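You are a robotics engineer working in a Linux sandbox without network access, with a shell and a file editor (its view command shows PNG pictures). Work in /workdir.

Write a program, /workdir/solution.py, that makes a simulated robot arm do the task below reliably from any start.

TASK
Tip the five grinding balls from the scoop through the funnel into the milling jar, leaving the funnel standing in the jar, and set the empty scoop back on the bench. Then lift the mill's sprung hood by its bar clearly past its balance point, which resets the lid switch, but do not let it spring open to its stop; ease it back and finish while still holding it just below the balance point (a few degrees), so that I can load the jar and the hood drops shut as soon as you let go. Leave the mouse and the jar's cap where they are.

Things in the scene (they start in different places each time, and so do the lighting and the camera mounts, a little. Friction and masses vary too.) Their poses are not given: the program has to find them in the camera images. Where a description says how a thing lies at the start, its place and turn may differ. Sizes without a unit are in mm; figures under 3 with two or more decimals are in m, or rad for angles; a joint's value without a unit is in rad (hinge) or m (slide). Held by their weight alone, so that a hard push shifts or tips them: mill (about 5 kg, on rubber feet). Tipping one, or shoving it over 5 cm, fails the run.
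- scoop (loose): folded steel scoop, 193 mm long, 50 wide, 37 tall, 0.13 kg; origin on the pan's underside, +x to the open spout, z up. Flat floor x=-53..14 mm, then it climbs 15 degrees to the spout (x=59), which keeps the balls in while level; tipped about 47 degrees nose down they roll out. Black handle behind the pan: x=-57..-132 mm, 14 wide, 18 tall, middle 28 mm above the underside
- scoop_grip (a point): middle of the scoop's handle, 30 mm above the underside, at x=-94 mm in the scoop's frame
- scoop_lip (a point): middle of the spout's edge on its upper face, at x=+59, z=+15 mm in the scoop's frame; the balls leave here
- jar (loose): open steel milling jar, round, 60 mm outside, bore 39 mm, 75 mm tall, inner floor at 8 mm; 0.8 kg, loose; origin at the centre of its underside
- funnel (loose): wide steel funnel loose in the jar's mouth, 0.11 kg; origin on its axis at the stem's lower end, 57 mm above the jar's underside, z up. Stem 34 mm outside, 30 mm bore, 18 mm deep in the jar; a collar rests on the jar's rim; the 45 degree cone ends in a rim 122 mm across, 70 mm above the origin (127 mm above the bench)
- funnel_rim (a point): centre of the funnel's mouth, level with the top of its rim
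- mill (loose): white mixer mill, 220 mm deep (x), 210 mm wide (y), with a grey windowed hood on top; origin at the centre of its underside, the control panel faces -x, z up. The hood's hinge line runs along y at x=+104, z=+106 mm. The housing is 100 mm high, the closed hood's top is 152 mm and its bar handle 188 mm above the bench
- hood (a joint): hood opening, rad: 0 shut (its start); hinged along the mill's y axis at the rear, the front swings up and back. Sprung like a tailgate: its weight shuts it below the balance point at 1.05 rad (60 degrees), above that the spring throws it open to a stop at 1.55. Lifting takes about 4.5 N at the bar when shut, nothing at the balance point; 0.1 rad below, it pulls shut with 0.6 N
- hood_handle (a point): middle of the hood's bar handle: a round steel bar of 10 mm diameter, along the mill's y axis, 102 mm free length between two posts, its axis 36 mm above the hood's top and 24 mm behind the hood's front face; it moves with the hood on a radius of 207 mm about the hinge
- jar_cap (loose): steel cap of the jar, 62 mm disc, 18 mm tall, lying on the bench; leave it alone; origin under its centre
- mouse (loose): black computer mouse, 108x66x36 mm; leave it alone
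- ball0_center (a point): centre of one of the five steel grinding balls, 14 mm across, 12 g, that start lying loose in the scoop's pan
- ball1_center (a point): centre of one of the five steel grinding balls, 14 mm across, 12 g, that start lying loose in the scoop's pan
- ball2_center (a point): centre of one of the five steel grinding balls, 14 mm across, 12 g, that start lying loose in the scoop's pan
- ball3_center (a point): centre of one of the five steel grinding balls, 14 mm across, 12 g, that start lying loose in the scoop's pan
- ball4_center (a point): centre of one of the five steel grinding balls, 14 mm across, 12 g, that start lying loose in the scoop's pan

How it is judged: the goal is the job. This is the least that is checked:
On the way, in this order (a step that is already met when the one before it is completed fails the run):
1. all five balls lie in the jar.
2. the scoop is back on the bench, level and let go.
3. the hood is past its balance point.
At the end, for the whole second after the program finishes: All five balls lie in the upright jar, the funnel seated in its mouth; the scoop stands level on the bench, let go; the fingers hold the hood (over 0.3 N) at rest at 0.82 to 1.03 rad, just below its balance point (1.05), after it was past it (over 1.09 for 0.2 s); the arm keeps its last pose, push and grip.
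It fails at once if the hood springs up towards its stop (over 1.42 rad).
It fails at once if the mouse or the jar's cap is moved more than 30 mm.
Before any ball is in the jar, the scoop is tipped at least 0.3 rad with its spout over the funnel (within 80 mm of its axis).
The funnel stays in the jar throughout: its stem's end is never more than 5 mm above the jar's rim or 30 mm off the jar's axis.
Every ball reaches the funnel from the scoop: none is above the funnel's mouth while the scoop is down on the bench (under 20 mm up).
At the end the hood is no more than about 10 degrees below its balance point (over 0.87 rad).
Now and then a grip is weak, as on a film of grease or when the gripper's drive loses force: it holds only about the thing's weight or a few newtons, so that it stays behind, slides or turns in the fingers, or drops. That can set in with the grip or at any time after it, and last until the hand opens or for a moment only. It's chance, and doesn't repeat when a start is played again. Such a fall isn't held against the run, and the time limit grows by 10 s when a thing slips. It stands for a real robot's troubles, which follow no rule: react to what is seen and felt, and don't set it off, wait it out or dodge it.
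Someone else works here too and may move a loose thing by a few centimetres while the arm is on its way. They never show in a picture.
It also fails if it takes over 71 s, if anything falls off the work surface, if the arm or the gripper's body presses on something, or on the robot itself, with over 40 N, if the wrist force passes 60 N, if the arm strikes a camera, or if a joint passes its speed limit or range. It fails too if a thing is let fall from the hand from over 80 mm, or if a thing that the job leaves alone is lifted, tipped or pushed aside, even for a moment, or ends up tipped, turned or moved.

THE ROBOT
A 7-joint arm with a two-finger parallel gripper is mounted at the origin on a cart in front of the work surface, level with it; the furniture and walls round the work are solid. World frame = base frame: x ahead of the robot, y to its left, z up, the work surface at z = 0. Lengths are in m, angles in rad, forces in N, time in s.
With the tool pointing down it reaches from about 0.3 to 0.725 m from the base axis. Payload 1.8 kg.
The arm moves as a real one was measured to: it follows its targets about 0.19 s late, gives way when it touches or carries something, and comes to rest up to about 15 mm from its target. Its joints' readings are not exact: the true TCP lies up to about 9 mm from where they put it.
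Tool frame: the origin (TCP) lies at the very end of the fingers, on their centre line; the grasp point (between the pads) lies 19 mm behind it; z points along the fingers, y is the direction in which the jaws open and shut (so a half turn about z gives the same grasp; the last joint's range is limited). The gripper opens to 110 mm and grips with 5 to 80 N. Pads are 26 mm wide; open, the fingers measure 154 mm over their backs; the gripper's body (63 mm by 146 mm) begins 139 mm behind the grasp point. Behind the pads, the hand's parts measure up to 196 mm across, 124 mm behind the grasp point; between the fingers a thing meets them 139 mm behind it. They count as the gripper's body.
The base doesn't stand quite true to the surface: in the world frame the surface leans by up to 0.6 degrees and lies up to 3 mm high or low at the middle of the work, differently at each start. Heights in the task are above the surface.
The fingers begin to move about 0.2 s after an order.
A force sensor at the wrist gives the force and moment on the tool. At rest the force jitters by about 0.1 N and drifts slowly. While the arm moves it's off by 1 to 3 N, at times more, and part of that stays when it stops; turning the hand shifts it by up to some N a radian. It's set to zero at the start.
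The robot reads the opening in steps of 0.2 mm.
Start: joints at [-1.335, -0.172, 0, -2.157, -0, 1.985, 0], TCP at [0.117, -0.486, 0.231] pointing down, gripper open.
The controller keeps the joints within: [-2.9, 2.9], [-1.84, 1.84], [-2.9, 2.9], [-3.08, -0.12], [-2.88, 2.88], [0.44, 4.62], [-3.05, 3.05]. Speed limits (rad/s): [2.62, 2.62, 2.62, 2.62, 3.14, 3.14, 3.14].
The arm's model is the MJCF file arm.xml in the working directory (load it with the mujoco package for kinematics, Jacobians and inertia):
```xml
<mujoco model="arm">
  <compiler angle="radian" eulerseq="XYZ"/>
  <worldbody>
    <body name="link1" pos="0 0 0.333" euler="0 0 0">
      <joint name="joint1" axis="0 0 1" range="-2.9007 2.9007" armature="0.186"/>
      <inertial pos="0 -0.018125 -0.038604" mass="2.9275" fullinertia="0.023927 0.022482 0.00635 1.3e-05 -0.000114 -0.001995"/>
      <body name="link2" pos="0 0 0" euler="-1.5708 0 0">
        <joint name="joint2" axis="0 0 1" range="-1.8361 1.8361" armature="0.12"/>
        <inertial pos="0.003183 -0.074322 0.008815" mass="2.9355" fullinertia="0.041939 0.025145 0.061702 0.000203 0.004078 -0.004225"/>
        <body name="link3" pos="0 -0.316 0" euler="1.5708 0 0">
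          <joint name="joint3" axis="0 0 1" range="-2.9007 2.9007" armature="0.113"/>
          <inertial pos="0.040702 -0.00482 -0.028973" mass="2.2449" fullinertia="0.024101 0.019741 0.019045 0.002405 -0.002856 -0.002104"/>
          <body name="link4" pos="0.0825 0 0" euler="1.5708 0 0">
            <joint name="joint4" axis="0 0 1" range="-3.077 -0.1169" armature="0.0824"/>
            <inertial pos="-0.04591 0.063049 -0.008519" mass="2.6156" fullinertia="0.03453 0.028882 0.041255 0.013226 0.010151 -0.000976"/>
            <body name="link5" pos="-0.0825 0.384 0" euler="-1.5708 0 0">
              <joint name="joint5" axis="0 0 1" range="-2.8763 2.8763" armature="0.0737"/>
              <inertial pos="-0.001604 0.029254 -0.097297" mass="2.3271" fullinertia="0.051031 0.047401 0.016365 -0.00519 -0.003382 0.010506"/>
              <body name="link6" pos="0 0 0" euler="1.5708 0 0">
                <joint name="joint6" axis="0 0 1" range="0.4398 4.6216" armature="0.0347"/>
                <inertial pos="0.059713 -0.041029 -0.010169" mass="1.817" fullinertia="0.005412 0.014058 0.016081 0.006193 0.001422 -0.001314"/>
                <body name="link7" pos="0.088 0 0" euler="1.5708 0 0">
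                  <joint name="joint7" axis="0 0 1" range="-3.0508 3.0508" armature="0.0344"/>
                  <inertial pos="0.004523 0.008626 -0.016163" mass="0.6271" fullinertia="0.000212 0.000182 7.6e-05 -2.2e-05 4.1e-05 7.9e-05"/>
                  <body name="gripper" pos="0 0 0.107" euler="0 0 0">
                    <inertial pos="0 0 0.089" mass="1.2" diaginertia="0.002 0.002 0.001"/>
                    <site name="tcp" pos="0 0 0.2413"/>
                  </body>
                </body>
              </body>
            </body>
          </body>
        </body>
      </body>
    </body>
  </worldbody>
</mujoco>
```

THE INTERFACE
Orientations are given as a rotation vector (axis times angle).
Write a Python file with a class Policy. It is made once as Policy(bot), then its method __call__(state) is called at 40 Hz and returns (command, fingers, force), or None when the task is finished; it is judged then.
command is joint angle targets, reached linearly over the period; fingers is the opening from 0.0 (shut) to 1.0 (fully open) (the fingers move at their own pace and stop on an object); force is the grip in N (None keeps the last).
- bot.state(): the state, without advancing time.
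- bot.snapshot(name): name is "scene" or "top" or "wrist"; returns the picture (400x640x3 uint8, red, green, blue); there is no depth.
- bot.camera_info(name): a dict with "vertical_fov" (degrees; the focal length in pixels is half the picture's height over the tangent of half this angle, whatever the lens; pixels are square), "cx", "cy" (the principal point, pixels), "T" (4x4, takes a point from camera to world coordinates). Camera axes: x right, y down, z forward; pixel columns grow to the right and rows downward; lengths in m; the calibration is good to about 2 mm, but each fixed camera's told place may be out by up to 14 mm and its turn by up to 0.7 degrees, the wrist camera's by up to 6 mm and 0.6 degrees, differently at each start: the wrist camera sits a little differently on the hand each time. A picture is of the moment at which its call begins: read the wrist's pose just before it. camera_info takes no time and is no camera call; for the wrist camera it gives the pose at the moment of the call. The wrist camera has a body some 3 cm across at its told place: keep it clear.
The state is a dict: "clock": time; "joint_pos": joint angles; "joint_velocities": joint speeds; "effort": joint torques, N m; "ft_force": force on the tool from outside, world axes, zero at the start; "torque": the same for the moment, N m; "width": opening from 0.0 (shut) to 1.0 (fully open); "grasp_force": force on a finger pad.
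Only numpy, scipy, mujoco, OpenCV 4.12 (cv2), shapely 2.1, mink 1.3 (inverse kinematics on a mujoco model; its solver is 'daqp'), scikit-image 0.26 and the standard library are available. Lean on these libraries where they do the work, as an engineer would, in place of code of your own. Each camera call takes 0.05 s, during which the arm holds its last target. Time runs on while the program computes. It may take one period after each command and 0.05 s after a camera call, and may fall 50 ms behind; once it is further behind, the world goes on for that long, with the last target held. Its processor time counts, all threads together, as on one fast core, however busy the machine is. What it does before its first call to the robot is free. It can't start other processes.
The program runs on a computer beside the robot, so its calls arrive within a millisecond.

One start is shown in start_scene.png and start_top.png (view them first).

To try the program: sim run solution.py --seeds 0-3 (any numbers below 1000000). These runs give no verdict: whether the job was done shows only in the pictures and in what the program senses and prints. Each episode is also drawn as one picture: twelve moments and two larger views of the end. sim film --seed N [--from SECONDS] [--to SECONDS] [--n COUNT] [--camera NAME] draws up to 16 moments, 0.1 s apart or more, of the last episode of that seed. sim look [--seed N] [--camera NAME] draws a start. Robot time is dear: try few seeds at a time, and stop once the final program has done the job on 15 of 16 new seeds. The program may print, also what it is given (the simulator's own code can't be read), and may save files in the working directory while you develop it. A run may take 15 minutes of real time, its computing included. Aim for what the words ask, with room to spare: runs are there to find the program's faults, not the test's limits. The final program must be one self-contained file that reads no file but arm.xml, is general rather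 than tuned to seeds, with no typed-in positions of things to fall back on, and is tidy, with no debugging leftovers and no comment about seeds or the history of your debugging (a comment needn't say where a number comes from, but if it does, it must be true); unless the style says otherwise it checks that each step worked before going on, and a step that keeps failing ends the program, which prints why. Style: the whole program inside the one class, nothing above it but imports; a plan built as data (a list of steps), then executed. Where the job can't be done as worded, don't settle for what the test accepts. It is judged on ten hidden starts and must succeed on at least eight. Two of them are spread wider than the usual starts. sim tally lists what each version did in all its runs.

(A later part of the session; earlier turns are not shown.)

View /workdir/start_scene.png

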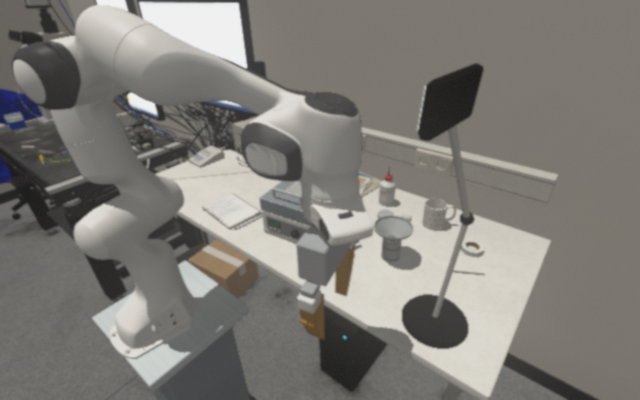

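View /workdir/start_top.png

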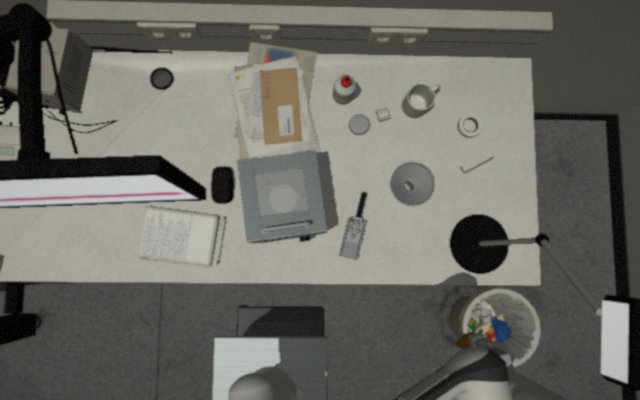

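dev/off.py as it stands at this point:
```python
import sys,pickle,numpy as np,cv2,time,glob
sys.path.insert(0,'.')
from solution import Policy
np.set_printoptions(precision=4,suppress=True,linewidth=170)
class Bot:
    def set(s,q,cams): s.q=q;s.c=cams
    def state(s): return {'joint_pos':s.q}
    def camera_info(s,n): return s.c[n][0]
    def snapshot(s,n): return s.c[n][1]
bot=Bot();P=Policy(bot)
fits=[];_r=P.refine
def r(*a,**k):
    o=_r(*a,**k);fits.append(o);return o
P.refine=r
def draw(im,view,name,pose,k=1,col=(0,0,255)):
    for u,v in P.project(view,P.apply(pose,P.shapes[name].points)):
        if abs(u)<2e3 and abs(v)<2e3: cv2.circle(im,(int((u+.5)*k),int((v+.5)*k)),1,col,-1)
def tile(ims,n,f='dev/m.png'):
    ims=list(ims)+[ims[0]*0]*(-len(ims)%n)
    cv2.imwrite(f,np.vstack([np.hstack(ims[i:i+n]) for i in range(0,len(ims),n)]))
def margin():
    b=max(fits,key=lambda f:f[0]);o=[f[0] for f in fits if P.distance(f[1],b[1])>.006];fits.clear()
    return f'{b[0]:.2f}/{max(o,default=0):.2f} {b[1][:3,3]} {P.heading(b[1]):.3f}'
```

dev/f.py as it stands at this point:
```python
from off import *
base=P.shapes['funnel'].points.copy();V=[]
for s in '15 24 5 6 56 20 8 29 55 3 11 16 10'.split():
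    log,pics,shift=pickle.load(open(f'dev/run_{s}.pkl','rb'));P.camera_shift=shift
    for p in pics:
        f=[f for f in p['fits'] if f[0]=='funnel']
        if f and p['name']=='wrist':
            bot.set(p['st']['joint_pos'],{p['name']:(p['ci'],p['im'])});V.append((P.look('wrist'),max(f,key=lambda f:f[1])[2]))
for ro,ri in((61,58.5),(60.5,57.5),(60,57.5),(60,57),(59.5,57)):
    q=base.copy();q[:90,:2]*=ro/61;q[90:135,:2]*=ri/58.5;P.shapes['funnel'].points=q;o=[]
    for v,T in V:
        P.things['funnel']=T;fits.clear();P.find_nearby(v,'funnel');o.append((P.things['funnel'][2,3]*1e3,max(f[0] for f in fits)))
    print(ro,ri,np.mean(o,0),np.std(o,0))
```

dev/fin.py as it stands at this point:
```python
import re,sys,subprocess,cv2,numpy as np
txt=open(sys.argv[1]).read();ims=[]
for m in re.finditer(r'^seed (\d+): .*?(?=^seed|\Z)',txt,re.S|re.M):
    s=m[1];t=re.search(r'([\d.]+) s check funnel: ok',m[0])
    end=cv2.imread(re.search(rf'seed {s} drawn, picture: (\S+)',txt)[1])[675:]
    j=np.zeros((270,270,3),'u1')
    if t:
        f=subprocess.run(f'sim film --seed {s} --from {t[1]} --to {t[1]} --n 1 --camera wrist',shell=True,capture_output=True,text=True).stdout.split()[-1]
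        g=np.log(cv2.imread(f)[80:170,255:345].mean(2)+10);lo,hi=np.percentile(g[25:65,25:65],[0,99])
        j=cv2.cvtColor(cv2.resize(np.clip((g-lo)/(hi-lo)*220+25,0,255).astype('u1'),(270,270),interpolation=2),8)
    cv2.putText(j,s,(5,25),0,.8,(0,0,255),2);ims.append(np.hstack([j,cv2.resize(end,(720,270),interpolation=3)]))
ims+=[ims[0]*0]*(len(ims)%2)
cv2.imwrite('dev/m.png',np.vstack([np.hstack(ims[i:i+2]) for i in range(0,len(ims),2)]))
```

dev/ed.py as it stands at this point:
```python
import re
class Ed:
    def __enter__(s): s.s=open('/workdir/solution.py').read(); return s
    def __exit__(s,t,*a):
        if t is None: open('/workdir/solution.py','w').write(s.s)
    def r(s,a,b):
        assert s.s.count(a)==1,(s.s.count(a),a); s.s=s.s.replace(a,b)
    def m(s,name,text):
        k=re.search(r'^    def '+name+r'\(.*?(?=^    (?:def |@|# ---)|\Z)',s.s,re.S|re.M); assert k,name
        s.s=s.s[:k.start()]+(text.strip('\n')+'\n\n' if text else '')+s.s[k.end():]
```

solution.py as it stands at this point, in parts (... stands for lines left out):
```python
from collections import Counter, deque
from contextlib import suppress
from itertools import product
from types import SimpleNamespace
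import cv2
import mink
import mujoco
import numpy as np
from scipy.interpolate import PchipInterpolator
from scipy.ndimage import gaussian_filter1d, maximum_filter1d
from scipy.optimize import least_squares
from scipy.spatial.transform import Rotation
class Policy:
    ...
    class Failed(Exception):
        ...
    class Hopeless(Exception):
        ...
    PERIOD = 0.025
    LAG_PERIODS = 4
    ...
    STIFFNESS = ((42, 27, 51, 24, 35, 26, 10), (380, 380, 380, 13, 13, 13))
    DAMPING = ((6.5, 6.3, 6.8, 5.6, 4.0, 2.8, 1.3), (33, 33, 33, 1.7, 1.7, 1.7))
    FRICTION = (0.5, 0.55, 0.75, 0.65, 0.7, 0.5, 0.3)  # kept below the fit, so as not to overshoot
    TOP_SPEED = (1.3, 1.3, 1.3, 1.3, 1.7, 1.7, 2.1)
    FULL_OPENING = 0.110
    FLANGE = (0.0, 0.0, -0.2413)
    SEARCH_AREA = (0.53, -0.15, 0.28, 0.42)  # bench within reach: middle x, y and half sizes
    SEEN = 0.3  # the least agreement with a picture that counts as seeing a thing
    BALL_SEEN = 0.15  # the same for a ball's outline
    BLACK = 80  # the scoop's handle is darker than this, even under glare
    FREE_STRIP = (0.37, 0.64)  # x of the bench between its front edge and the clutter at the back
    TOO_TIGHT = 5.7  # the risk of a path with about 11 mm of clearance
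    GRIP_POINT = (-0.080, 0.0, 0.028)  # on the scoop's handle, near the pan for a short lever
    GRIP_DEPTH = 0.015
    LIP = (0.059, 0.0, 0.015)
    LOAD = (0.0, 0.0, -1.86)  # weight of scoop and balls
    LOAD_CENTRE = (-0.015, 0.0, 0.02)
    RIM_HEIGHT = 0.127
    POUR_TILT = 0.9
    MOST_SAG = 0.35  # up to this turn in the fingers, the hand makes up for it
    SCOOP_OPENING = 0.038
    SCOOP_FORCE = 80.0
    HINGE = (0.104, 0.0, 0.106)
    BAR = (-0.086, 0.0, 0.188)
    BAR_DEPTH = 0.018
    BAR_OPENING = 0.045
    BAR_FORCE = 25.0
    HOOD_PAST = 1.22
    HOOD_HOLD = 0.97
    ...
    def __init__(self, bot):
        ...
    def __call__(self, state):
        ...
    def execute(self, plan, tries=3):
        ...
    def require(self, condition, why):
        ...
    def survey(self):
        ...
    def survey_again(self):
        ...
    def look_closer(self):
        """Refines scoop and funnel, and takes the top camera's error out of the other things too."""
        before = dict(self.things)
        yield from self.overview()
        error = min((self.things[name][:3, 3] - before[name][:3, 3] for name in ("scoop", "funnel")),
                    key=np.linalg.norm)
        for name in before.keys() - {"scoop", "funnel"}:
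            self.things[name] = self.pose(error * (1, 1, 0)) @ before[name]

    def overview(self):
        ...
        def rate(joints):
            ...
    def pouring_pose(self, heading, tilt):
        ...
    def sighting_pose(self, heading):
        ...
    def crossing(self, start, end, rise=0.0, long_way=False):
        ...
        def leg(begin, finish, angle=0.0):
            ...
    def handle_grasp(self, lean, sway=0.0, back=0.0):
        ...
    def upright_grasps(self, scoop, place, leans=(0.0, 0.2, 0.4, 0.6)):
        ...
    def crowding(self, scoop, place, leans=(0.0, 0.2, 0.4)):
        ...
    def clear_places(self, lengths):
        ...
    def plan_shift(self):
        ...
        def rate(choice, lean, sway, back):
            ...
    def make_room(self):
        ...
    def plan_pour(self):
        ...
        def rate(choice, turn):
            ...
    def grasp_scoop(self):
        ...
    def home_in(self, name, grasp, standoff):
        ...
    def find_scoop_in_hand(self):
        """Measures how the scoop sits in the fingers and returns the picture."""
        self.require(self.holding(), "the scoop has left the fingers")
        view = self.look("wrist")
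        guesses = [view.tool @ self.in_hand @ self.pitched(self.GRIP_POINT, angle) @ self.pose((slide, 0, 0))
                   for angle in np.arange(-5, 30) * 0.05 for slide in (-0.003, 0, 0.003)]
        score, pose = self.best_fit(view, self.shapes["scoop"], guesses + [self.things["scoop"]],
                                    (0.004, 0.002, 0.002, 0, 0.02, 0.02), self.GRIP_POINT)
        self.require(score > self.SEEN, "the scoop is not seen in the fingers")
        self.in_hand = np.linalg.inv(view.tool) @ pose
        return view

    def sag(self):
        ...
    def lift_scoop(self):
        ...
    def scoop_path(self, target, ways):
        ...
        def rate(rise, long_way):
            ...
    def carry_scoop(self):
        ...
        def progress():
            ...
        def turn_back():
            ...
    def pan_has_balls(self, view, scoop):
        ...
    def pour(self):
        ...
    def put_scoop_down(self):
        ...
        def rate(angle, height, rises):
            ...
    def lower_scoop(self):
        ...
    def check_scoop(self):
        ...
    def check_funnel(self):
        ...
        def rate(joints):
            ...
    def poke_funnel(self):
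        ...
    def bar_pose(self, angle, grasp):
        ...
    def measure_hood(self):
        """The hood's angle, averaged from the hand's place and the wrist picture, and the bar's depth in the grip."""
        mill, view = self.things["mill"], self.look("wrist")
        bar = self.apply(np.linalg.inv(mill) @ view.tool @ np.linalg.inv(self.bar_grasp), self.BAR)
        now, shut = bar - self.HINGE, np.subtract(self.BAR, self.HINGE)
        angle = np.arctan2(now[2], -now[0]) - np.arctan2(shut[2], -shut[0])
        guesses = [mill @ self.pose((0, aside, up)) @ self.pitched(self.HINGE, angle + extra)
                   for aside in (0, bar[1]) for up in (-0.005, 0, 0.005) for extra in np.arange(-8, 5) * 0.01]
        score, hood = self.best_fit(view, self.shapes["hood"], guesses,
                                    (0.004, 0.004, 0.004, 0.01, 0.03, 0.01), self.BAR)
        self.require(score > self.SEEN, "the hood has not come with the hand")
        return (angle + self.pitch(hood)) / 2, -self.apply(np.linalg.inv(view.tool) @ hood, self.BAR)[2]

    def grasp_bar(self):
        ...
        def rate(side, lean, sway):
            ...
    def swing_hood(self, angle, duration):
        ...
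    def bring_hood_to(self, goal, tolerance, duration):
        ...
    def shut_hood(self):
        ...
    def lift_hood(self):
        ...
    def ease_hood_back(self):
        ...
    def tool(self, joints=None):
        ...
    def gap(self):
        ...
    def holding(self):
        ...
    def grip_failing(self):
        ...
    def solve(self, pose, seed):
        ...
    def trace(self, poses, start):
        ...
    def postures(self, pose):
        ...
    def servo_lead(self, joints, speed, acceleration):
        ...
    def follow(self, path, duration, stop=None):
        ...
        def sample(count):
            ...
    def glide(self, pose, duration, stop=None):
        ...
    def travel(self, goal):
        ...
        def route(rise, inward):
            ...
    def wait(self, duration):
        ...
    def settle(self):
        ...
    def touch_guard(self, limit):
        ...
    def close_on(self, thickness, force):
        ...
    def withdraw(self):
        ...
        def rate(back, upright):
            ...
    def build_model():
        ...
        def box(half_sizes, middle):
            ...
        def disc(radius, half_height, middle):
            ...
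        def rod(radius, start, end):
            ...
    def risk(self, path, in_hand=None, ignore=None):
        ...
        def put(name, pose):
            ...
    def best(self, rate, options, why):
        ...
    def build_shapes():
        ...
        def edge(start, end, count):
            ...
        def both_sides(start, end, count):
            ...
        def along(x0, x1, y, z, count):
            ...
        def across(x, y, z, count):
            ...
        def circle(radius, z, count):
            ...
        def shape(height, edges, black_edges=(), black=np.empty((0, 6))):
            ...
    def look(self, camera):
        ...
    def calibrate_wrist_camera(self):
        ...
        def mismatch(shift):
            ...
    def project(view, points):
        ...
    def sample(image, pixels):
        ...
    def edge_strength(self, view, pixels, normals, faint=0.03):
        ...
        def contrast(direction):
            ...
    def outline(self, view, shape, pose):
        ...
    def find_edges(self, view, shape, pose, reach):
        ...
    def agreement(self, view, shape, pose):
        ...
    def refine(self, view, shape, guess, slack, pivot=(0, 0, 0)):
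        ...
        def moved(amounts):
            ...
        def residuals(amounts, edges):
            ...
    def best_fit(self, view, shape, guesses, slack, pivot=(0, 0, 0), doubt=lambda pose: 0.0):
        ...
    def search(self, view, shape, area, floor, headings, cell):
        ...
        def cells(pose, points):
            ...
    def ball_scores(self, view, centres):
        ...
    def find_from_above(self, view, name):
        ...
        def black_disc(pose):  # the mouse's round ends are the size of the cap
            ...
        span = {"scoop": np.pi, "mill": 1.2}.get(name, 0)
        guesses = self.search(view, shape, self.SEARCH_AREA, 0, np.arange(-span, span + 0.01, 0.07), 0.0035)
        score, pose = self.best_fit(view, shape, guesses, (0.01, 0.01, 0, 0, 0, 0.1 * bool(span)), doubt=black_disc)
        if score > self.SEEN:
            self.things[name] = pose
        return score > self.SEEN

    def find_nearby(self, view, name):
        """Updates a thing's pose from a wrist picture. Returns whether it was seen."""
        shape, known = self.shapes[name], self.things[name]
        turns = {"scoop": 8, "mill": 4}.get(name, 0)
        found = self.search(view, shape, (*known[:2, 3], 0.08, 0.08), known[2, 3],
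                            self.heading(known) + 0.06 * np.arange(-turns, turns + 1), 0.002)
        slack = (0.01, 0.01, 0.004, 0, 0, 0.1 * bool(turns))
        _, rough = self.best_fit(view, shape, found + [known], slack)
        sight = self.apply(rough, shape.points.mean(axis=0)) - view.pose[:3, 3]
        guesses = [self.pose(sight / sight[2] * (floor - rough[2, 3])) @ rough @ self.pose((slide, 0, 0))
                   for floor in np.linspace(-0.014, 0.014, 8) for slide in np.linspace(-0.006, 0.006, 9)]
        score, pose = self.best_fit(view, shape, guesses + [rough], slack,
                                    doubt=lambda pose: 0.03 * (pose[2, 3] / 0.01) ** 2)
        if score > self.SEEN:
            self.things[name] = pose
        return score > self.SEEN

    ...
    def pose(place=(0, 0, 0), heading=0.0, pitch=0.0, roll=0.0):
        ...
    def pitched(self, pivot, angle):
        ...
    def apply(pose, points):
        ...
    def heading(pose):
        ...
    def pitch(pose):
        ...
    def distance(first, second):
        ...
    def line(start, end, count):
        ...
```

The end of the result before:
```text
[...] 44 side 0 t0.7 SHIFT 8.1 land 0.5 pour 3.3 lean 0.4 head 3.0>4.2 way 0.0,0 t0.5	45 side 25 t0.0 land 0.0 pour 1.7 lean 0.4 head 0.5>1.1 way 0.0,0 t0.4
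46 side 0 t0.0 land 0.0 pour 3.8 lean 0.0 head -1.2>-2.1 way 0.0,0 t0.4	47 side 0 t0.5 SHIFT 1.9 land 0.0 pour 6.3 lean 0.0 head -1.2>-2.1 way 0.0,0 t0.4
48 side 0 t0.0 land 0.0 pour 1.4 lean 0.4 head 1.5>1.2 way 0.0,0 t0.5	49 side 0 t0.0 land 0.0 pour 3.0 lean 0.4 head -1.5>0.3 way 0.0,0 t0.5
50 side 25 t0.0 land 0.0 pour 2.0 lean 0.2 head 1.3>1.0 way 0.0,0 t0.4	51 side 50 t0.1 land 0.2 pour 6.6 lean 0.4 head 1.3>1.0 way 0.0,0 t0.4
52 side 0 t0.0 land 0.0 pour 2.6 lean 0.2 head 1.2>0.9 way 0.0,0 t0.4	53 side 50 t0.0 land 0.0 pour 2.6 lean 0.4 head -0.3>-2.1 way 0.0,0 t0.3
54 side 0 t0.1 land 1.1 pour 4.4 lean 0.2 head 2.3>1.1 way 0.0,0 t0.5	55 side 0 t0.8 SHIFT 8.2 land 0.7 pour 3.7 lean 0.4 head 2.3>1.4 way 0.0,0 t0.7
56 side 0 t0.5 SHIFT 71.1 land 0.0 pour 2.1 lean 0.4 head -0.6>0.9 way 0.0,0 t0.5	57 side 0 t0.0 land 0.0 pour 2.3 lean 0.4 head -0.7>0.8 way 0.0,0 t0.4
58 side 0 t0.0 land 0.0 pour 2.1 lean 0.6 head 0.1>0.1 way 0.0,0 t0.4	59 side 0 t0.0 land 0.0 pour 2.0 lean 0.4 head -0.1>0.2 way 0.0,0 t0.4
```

```bash
cd /workdir; export OMP_NUM_THREADS=1; cat > dev/f.py <<'E'
from off import *
for s in '1 15 5 6 56 8 29 11 10 36'.split():
    log,pics,shift=pickle.load(open(f'dev/run_{s}.pkl','rb'));P.camera_shift=shift
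    M=max([p for p in pics if p.get('step')=='grasp bar'][0]['fits'],key=lambda f:f[1])[2];p=pics[2]
    bot.set(p['st']['joint_pos'],{p['name']:(p['ci'],p['im'])});P.things['mill']=P.pose((.02,.02,0))@M;fits.clear();P.find_nearby(P.look('wrist'),'mill')
    print(s,round(max(f[0] for f in fits),2),((P.things['mill']-M)[:3,3]*1e3).round(),round(P.heading(P.things['mill'])-P.heading(M),2))
E
python dev/f.py; sim run solution.py --seeds 1007 > dev/o.txt;  sim run solution.py --seeds 12 >> dev/o.txt; grep -v ': ok' dev/o.txt; python dev/fin.py dev/o.txt
```

View /workdir/dev/m.png

```text
1 0.78 [-4.  1. -1.] -0.01
15 0.38 [-62. -53.  -7.] -0.03
5 0.43 [-1.  0. -4.] 0.01
6 0.23 [20. 20.  0.] 0.0
56 0.28 [20. 20.  0.] 0.0
8 0.0 [20. 20.  0.] 0.0
29 0.8 [-6.  1. -6.] 0.01
11 0.3 [20. 20.  0.] 0.0
10 0.28 [20. 20.  0.] 0.0
36 0.77 [-3. -1. -1.] 0.0
seed 1007: ran (43.3 s, 3.6 s of it while the program computed)
  peaks (forces smoothed over 0.04 s; joint_speed as a share of its limit): {'wrist_N': 5.65, 'joint_speed': 0.49}; upsets: ['mill was moved 19 mm at 12.9 s']
  printed:
    done: holding the hood at 0.99 rad
seed 1007 drawn, picture: /workdir/pics/film_34_1007.png
1 run
seed 12: ran (44.17 s, 3.47 s of it while the program computed)
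  peaks (forces smoothed over 0.04 s; joint_speed as a share of its limit): {'wrist_N': 5.74, 'joint_speed': 0.64}
  printed:
    done: holding the hood at 0.98 rad
seed 12 drawn, picture: /workdir/pics/film_35_12.png
1 run
```

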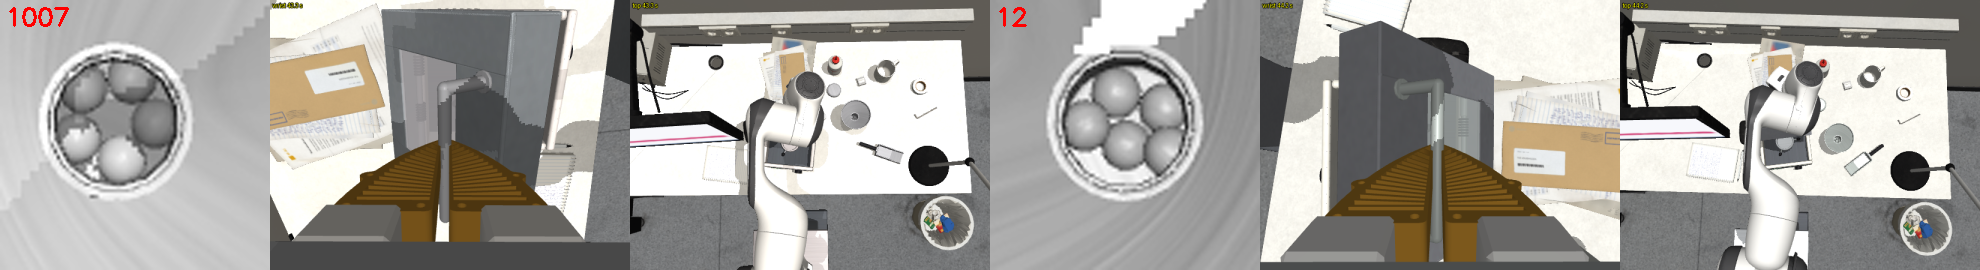

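```bash
cd /workdir; cat > dev/x.py <<'E'
from ed import Ed
with Ed() as e:
    e.r('''        before = dict(self.things)
        yield from self.overview()''','''        before = dict(self.things)
        view = yield from self.overview()''')
    e.r('''@ before[name]
''','''@ before[name]
        self.find_nearby(view, "mill", self.PLAINLY_SEEN)  # often only partly in the picture
''')
    e.r("def find_nearby(self, view, name):","def find_nearby(self, view, name, least=SEEN):")
    a=e.s.index("def find_nearby");e.s=e.s[:a]+e.s[a:].replace("score > self.SEEN","score > least")
    e.r("    BLACK =","    PLAINLY_SEEN = 0.55\n    BLACK =")
E
python dev/x.py; awk 'length>120' solution.py; sim run solution.py --seeds 2000-2007 > dev/o1.txt; grep -vE ': ok|drawn|printed' dev/o1.txt; python dev/fin.py dev/o1.txt
```

View /workdir/dev/m.png

```text
seed 2000: ran (43.83 s, 3.77 s of it while the program computed)
  peaks (forces smoothed over 0.04 s; joint_speed as a share of its limit): {'wrist_N': 5.5, 'joint_speed': 0.64}; upsets: ['mill was moved 18 mm at 30.8 s']
    done: holding the hood at 0.97 rad
seed 2001: ran (57.89 s, 4.99 s of it while the program computed)
  peaks (forces smoothed over 0.04 s; joint_speed as a share of its limit): {'wrist_N': 5.35, 'joint_speed': 0.64}
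    14.8 s carry scoop: the grip gave way
    16.0 s check scoop: balls are left in the scoop
    done: holding the hood at 0.96 rad
seed 2002: ran (43.9 s, 3.67 s of it while the program computed)
  peaks (forces smoothed over 0.04 s; joint_speed as a share of its limit): {'wrist_N': 5.86, 'joint_speed': 0.63}
    done: holding the hood at 0.98 rad
seed 2003: ran (52.65 s, 4.9 s of it while the program computed)
  peaks (forces smoothed over 0.04 s; joint_speed as a share of its limit): {'wrist_N': 5.79, 'joint_speed': 0.64}
    done: holding the hood at 0.98 rad
seed 2004: ran (54.73 s, 5.08 s of it while the program computed)
  peaks (forces smoothed over 0.04 s; joint_speed as a share of its limit): {'wrist_N': 6.08, 'joint_speed': 0.48}; upsets: ['mill was moved 35 mm at 5.7 s']
    done: holding the hood at 0.97 rad
seed 2005: ran (47.55 s, 3.9 s of it while the program computed)
  peaks (forces smoothed over 0.04 s; joint_speed as a share of its limit): {'wrist_N': 9.0, 'joint_speed': 0.64}; upsets: ['mill was moved 27 mm at 33.4 s']
    33.8 s grasp bar: the mill has moved
    done: holding the hood at 0.98 rad
seed 2006: ran (47.34 s, 3.84 s of it while the program computed)
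  peaks (forces smoothed over 0.04 s; joint_speed as a share of its limit): {'wrist_N': 5.8, 'joint_speed': 0.63}; upsets: ['mill was moved 24 mm at 7.1 s']
    done: holding the hood at 0.97 rad
seed 2007: ran (43.28 s, 3.77 s of it while the program computed)
  peaks (forces smoothed over 0.04 s; joint_speed as a share of its limit): {'wrist_N': 5.54, 'joint_speed': 0.42}; upsets: ['mill was moved 34 mm at 7.1 s']
    done: holding the hood at 0.97 rad
8 run
```

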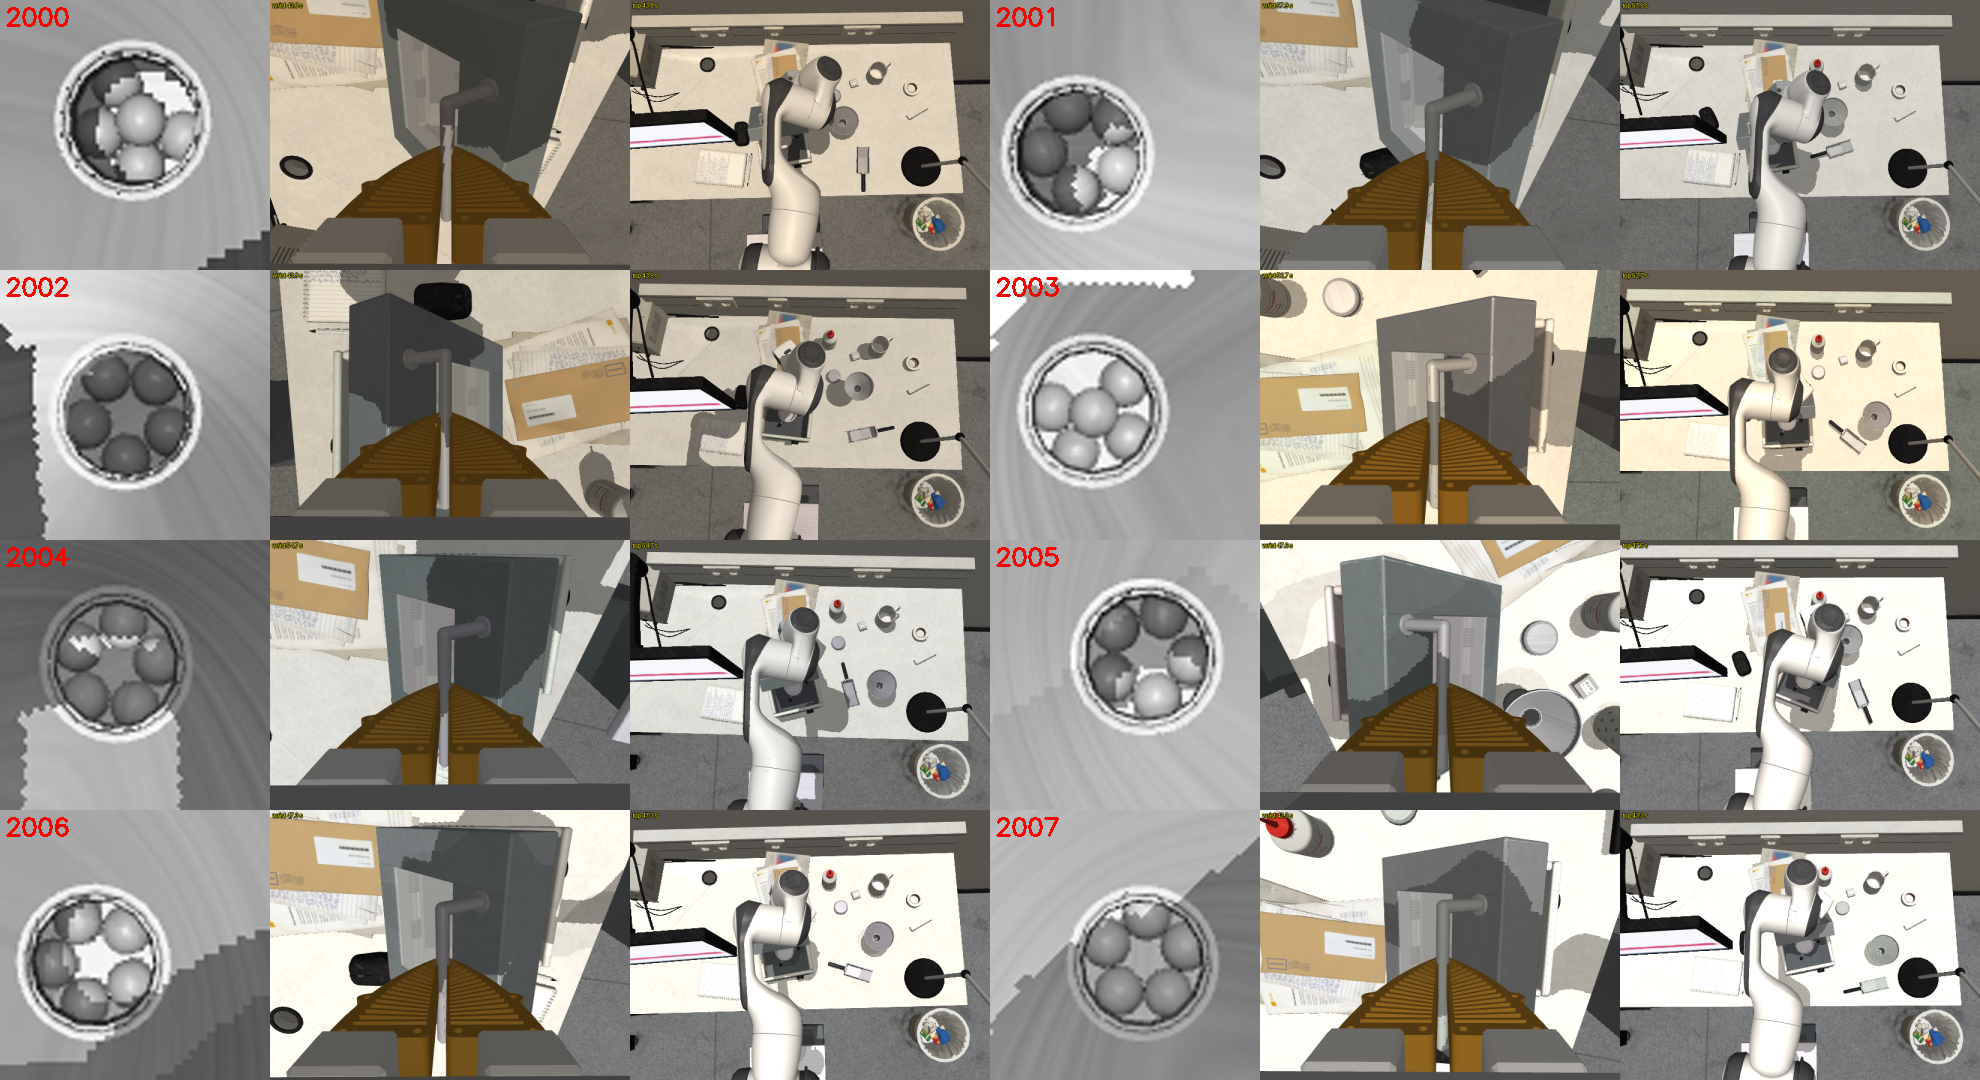

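```bash
cd /workdir; cp $(sim film --seed 2001 --from 11.5 --to 15 --n 12 --camera wrist | cut -d' ' -f2) dev/a.png; sim run solution.py --seeds 2008-2015 > dev/o2.txt; grep -vE ': ok|drawn|printed' dev/o2.txt; python dev/fin.py dev/o2.txt
```

View /workdir/dev/m.png

View /workdir/dev/a.png

```text
seed 2008: ran (54.05 s, 4.72 s of it while the program computed)
  peaks (forces smoothed over 0.04 s; joint_speed as a share of its limit): {'wrist_N': 6.71, 'joint_speed': 0.64}
    done: holding the hood at 0.99 rad
seed 2009: ran (44.18 s, 3.66 s of it while the program computed)
  peaks (forces smoothed over 0.04 s; joint_speed as a share of its limit): {'wrist_N': 6.16, 'joint_speed': 0.64}; upsets: ['mill was moved 31 mm at 31.1 s']
    done: holding the hood at 0.99 rad
seed 2010: ran (41.31 s, 3.71 s of it while the program computed)
  peaks (forces smoothed over 0.04 s; joint_speed as a share of its limit): {'wrist_N': 5.54, 'joint_speed': 0.64}
    done: holding the hood at 0.98 rad
seed 2011: ran (28.97 s, 2.77 s of it while the program computed)
  peaks (forces smoothed over 0.04 s; joint_speed as a share of its limit): {'wrist_N': 6.13, 'joint_speed': 0.63}
    27.5 s put scoop down: the hand cannot back out
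    stopping, no way to recover from 'put scoop down': the hand cannot back out
seed 2012: ran (42.23 s, 3.7 s of it while the program computed)
  peaks (forces smoothed over 0.04 s; joint_speed as a share of its limit): {'wrist_N': 5.63, 'joint_speed': 0.52}
    done: holding the hood at 0.96 rad
seed 2013: ran (51.29 s, 4.29 s of it while the program computed)
  peaks (forces smoothed over 0.04 s; joint_speed as a share of its limit): {'wrist_N': 6.12, 'joint_speed': 0.63}; upsets: ['mill was moved 24 mm at 6.6 s']
    35.4 s grasp bar: the mill has moved
    done: holding the hood at 0.97 rad
seed 2014: ran (43.74 s, 3.77 s of it while the program computed)
  peaks (forces smoothed over 0.04 s; joint_speed as a share of its limit): {'wrist_N': 5.75, 'joint_speed': 0.53}; upsets: ['mill was moved 28 mm at 30.4 s']
    done: holding the hood at 0.98 rad
seed 2015: ran (47.29 s, 4.04 s of it while the program computed)
  peaks (forces smoothed over 0.04 s; joint_speed as a share of its limit): {'wrist_N': 5.28, 'joint_speed': 0.48}; upsets: ['mill was moved 31 mm at 32.6 s']
    33.5 s grasp bar: the mill has moved
    done: holding the hood at 0.98 rad
8 run
```

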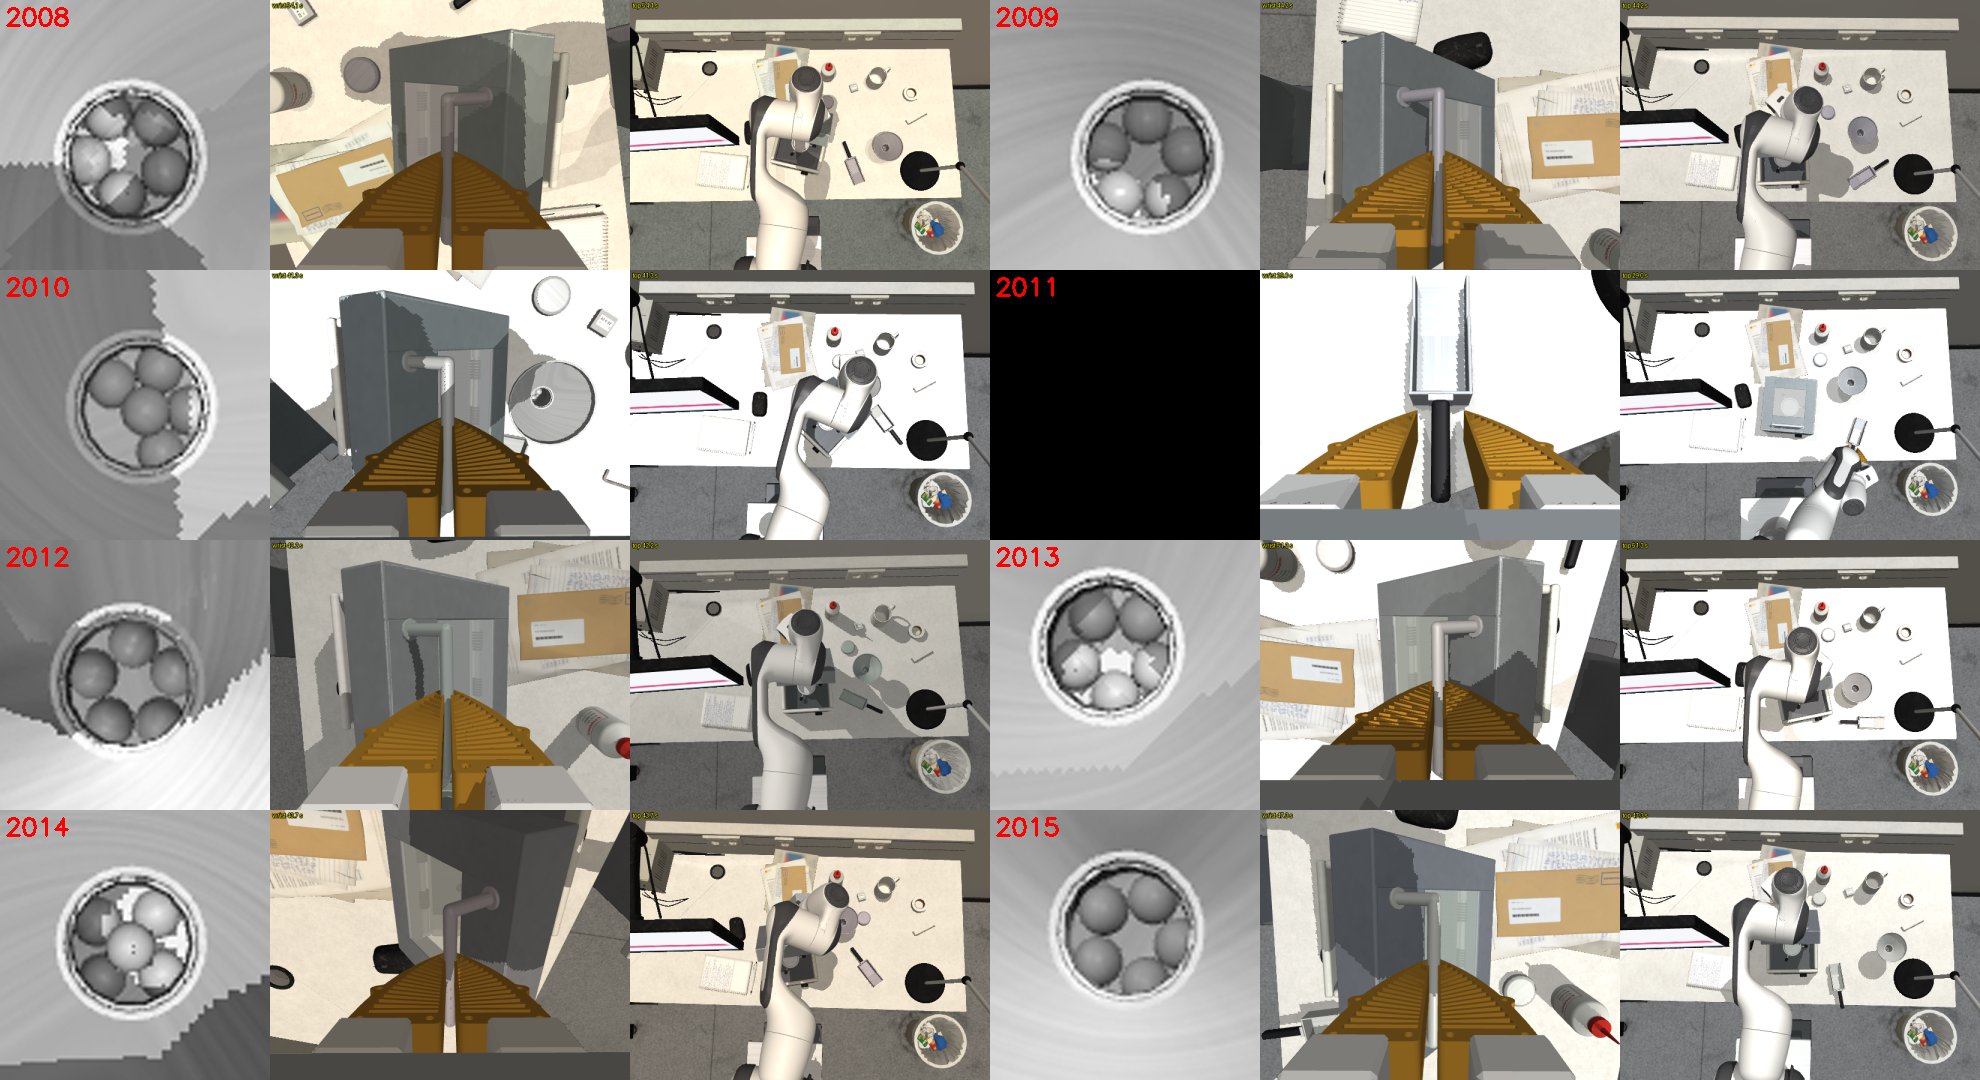

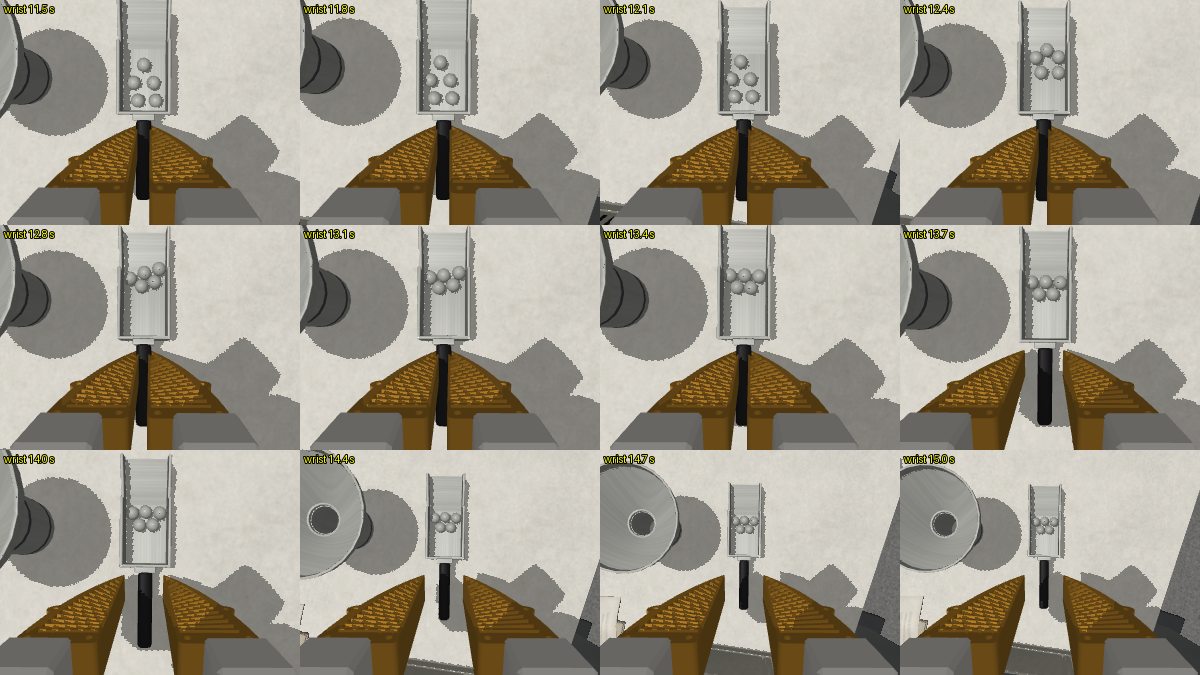

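```bash
cd /workdir && sim tally | tail -30; wc -l solution.py; md5sum solution.py; sha256sum solution.py; grep -nE "^[^ #]" solution.py; grep -niE "seed|debug|open\(|imwrite|np\.save|print\(" solution.py; sed -n 1,140p solution.py
```

```text
versions 1-15: 16 runs
version 16, dev/w.py: 1 runs, on seeds 3; peak wrist force 6 N, highest fall 54 mm, largest shift of a thing to be left alone 0 mm
version 17, dev/w.py: 1 runs, on seeds 11; peak wrist force 6 N, highest fall 78 mm, largest shift of a thing to be left alone 0 mm
version 18, dev/w.py: 1 runs, on seeds 36; peak wrist force 6 N, highest fall 1 mm, largest shift of a thing to be left alone 0 mm
version 19, dev/w.py: 1 runs, on seeds 29; peak wrist force 6 N, highest fall 43 mm, largest shift of a thing to be left alone 0 mm
version 20, dev/w.py: 1 runs, on seeds 55; peak wrist force 6 N, highest fall 47 mm, largest shift of a thing to be left alone 0 mm
version 21, dev/w.py: 1 runs, on seeds 16; peak wrist force 7 N, highest fall 60 mm, largest shift of a thing to be left alone 0 mm
version 22, dev/w.py: 1 runs, on seeds 10; peak wrist force 6 N, highest fall 61 mm, largest shift of a thing to be left alone 0 mm
version 23, dev/w.py: 1 runs, on seeds 13; peak wrist force 11 N, highest fall 73 mm, largest shift of a thing to be left alone 0 mm
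version 24, dev/w.py: 1 runs, on seeds 36; peak wrist force 14 N, highest fall 58 mm, largest shift of a thing to be left alone 0 mm
version 25, solution.py: 8 runs, on seeds 1000-1007; peak wrist force 14 N, highest fall 98 mm, largest shift of a thing to be left alone 0 mm
version 26, solution.py: 2 runs, on seeds 12,1007; peak wrist force 6 N, highest fall 50 mm, largest shift of a thing to be left alone 0 mm
version 27, solution.py as it stands: 16 runs, on seeds 2000-2015; peak wrist force 9 N, highest fall 111 mm, largest shift of a thing to be left alone 0 mm
1102 solution.py
991a6e27751d427c9cd95c8a0162cd3b  solution.py
738fbff04e29d248df7e094d85daa2b1e5e1c29b6aef2d1833bd0414de3178b0  solution.py
1:from collections import Counter, deque
2:from contextlib import suppress
3:from itertools import product
4:from types import SimpleNamespace
6:import cv2
7:import mink
8:import mujoco
9:import numpy as np
10:from scipy.interpolate import PchipInterpolator
11:from scipy.ndimage import gaussian_filter1d, maximum_filter1d
12:from scipy.optimize import least_squares
13:from scipy.spatial.transform import Rotation
16:class Policy:
129:                print(f"{self.state['clock']:.1f} s {name}: ok")
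133:                print(f"stopping: {why}")
136:                print(f"{self.state['clock']:.1f} s {name}: {why}")
141:                print(f"stopping, no way to recover from '{name}': {why}")
144:                print(f"stopping, '{name}' failed {tries} times")
586:        print(f"done: holding the hood at {angle:.2f} rad")
603:    def solve(self, pose, seed):
604:        """Joint angles near the seed that put the tool at the pose."""
606:        self.configuration.update(seed)
633:                seed = np.array([bearing, 0.2, 0, -1.9, 0, 2.1, np.clip(winding, -2.6, 2.6)])
635:                    yield self.solve(pose, seed)
from collections import Counter, deque
from contextlib import suppress
from itertools import product
from types import SimpleNamespace

import cv2
import mink
import mujoco
import numpy as np
from scipy.interpolate import PchipInterpolator
from scipy.ndimage import gaussian_filter1d, maximum_filter1d
from scipy.optimize import least_squares
from scipy.spatial.transform import Rotation


class Policy:
    """Pours the balls into the jar, puts the scoop back, then works the mill's hood.

    The plan is a list of steps. Each step is a generator that yields once per control
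    period and raises Failed if its check does not hold. Poses are 4x4 matrices.
    """

    class Failed(Exception):
        """A step did not have the effect it should have had."""

    class Hopeless(Exception):
        """Trying again cannot get the job done."""

    PERIOD = 0.025
    LAG_PERIODS = 4
    # The arm's servo, roughly as fitted to its logged torques: per joint, then at the flange.
    STIFFNESS = ((42, 27, 51, 24, 35, 26, 10), (380, 380, 380, 13, 13, 13))
    DAMPING = ((6.5, 6.3, 6.8, 5.6, 4.0, 2.8, 1.3), (33, 33, 33, 1.7, 1.7, 1.7))
    FRICTION = (0.5, 0.55, 0.75, 0.65, 0.7, 0.5, 0.3)  # kept below the fit, so as not to overshoot
    TOP_SPEED = (1.3, 1.3, 1.3, 1.3, 1.7, 1.7, 2.1)
    FULL_OPENING = 0.110
    FLANGE = (0.0, 0.0, -0.2413)
    SEARCH_AREA = (0.53, -0.15, 0.28, 0.42)  # bench within reach: middle x, y and half sizes
    SEEN = 0.3  # the least agreement with a picture that counts as seeing a thing
    BALL_SEEN = 0.15  # the same for a ball's outline
    PLAINLY_SEEN = 0.55
    BLACK = 80  # the scoop's handle is darker than this, even under glare
    FREE_STRIP = (0.37, 0.64)  # x of the bench between its front edge and the clutter at the back
    TOO_TIGHT = 5.7  # the risk of a path with about 11 mm of clearance

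    GRIP_POINT = (-0.080, 0.0, 0.028)  # on the scoop's handle, near the pan for a short lever
    GRIP_DEPTH = 0.015
    LIP = (0.059, 0.0, 0.015)
    LOAD = (0.0, 0.0, -1.86)  # weight of scoop and balls
    LOAD_CENTRE = (-0.015, 0.0, 0.02)
    RIM_HEIGHT = 0.127
    POUR_TILT = 0.9
    MOST_SAG = 0.35  # up to this turn in the fingers, the hand makes up for it
    SCOOP_OPENING = 0.038
    SCOOP_FORCE = 80.0

    HINGE = (0.104, 0.0, 0.106)
    BAR = (-0.086, 0.0, 0.188)
    BAR_DEPTH = 0.018
    BAR_OPENING = 0.045
    BAR_FORCE = 25.0
    HOOD_PAST = 1.22
    HOOD_HOLD = 0.97

    # ------------------------------------------------------------------ plan

    def __init__(self, bot):
        cv2.setNumThreads(1)
        self.bot = bot
        self.shapes = self.build_shapes()
        self.model = self.build_model()
        self.data = mujoco.MjData(self.model)
        arm = mujoco.MjModel.from_xml_path("arm.xml")
        self.configuration = mink.Configuration(arm)
        self.ik_task = mink.FrameTask("tcp", "site", 1.0, 0.3, lm_damping=0.3)
        self.ik_limits = [mink.ConfigurationLimit(arm, min_distance_from_limits=0.12)]
        self.things = {}
        self.tipped = self.emptied = False
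        self.camera_shift, self.sidestep = np.eye(4), np.eye(4)
        self.opening, self.force = self.FULL_OPENING, self.SCOOP_FORCE
        self.lead, self.bias, self.integrating = np.zeros(7), np.zeros(7), True
        self.state = self.reference = self.parked = self.history = None
        self.bar_grasp = self.route = self.in_hand = self.unloaded_torque = self.hood_aim = None

        plan = [
            # name, action, what to do if it fails, the step to go on from then
            ("calibrate", self.calibrate_wrist_camera, self.settle, "calibrate"),
            ("survey", self.survey, self.settle, "survey"),
            ("look closer", self.look_closer, self.survey_again, "look closer"),
            ("make room", self.make_room, self.withdraw, "look closer"),
            ("plan pour", self.plan_pour, self.settle, "look closer"),
            ("grasp scoop", self.grasp_scoop, self.withdraw, "look closer"),
            ("lift scoop", self.lift_scoop, self.lower_scoop, "grasp scoop"),
            ("carry scoop", self.carry_scoop, self.put_scoop_down, "check scoop"),
            ("pour", self.pour, self.put_scoop_down, "check scoop"),
            ("put scoop down", self.put_scoop_down, self.put_scoop_down, "check scoop"),
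            ("check scoop", self.check_scoop, self.settle, "make room"),
            ("check funnel", self.check_funnel, self.poke_funnel, "check funnel"),
            ("grasp bar", self.grasp_bar, self.withdraw, "grasp bar"),
            ("lift hood", self.lift_hood, self.shut_hood, "grasp bar"),
            ("ease hood back", self.ease_hood_back, self.shut_hood, "grasp bar"),
        ]
        self.runner = self.execute(plan)

    def __call__(self, state):
        self.state = state
        if self.reference is None:
            self.reference = self.parked = np.array(state["joint_pos"])
            self.history = deque([self.reference], maxlen=self.LAG_PERIODS)
        self.lead = np.zeros(7)
        try:
            next(self.runner)
        except StopIteration:
            return None
        if self.integrating:  # takes out the error that joint friction and the load leave
            error = np.clip(self.history[0] - state["joint_pos"], -0.015, 0.015)
            self.bias = np.clip(self.bias + 2.5 * self.PERIOD * error, -0.045, 0.045)
        self.history.append(self.reference)
        return self.reference + self.lead + self.bias, self.opening / self.FULL_OPENING, self.force

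    def execute(self, plan, tries=3):
        names = [step[0] for step in plan]
        failures = Counter()
        index = 0
        while index < len(plan):
            name, action, recover, resume = plan[index]
            try:
                yield from action()
                print(f"{self.state['clock']:.1f} s {name}: ok")
                index += 1
                continue
            except self.Hopeless as why:
                print(f"stopping: {why}")
                return
            except self.Failed as why:
                print(f"{self.state['clock']:.1f} s {name}: {why}")
            failures[name] += 1
            try:
                yield from recover()
            except self.Failed as why:
```

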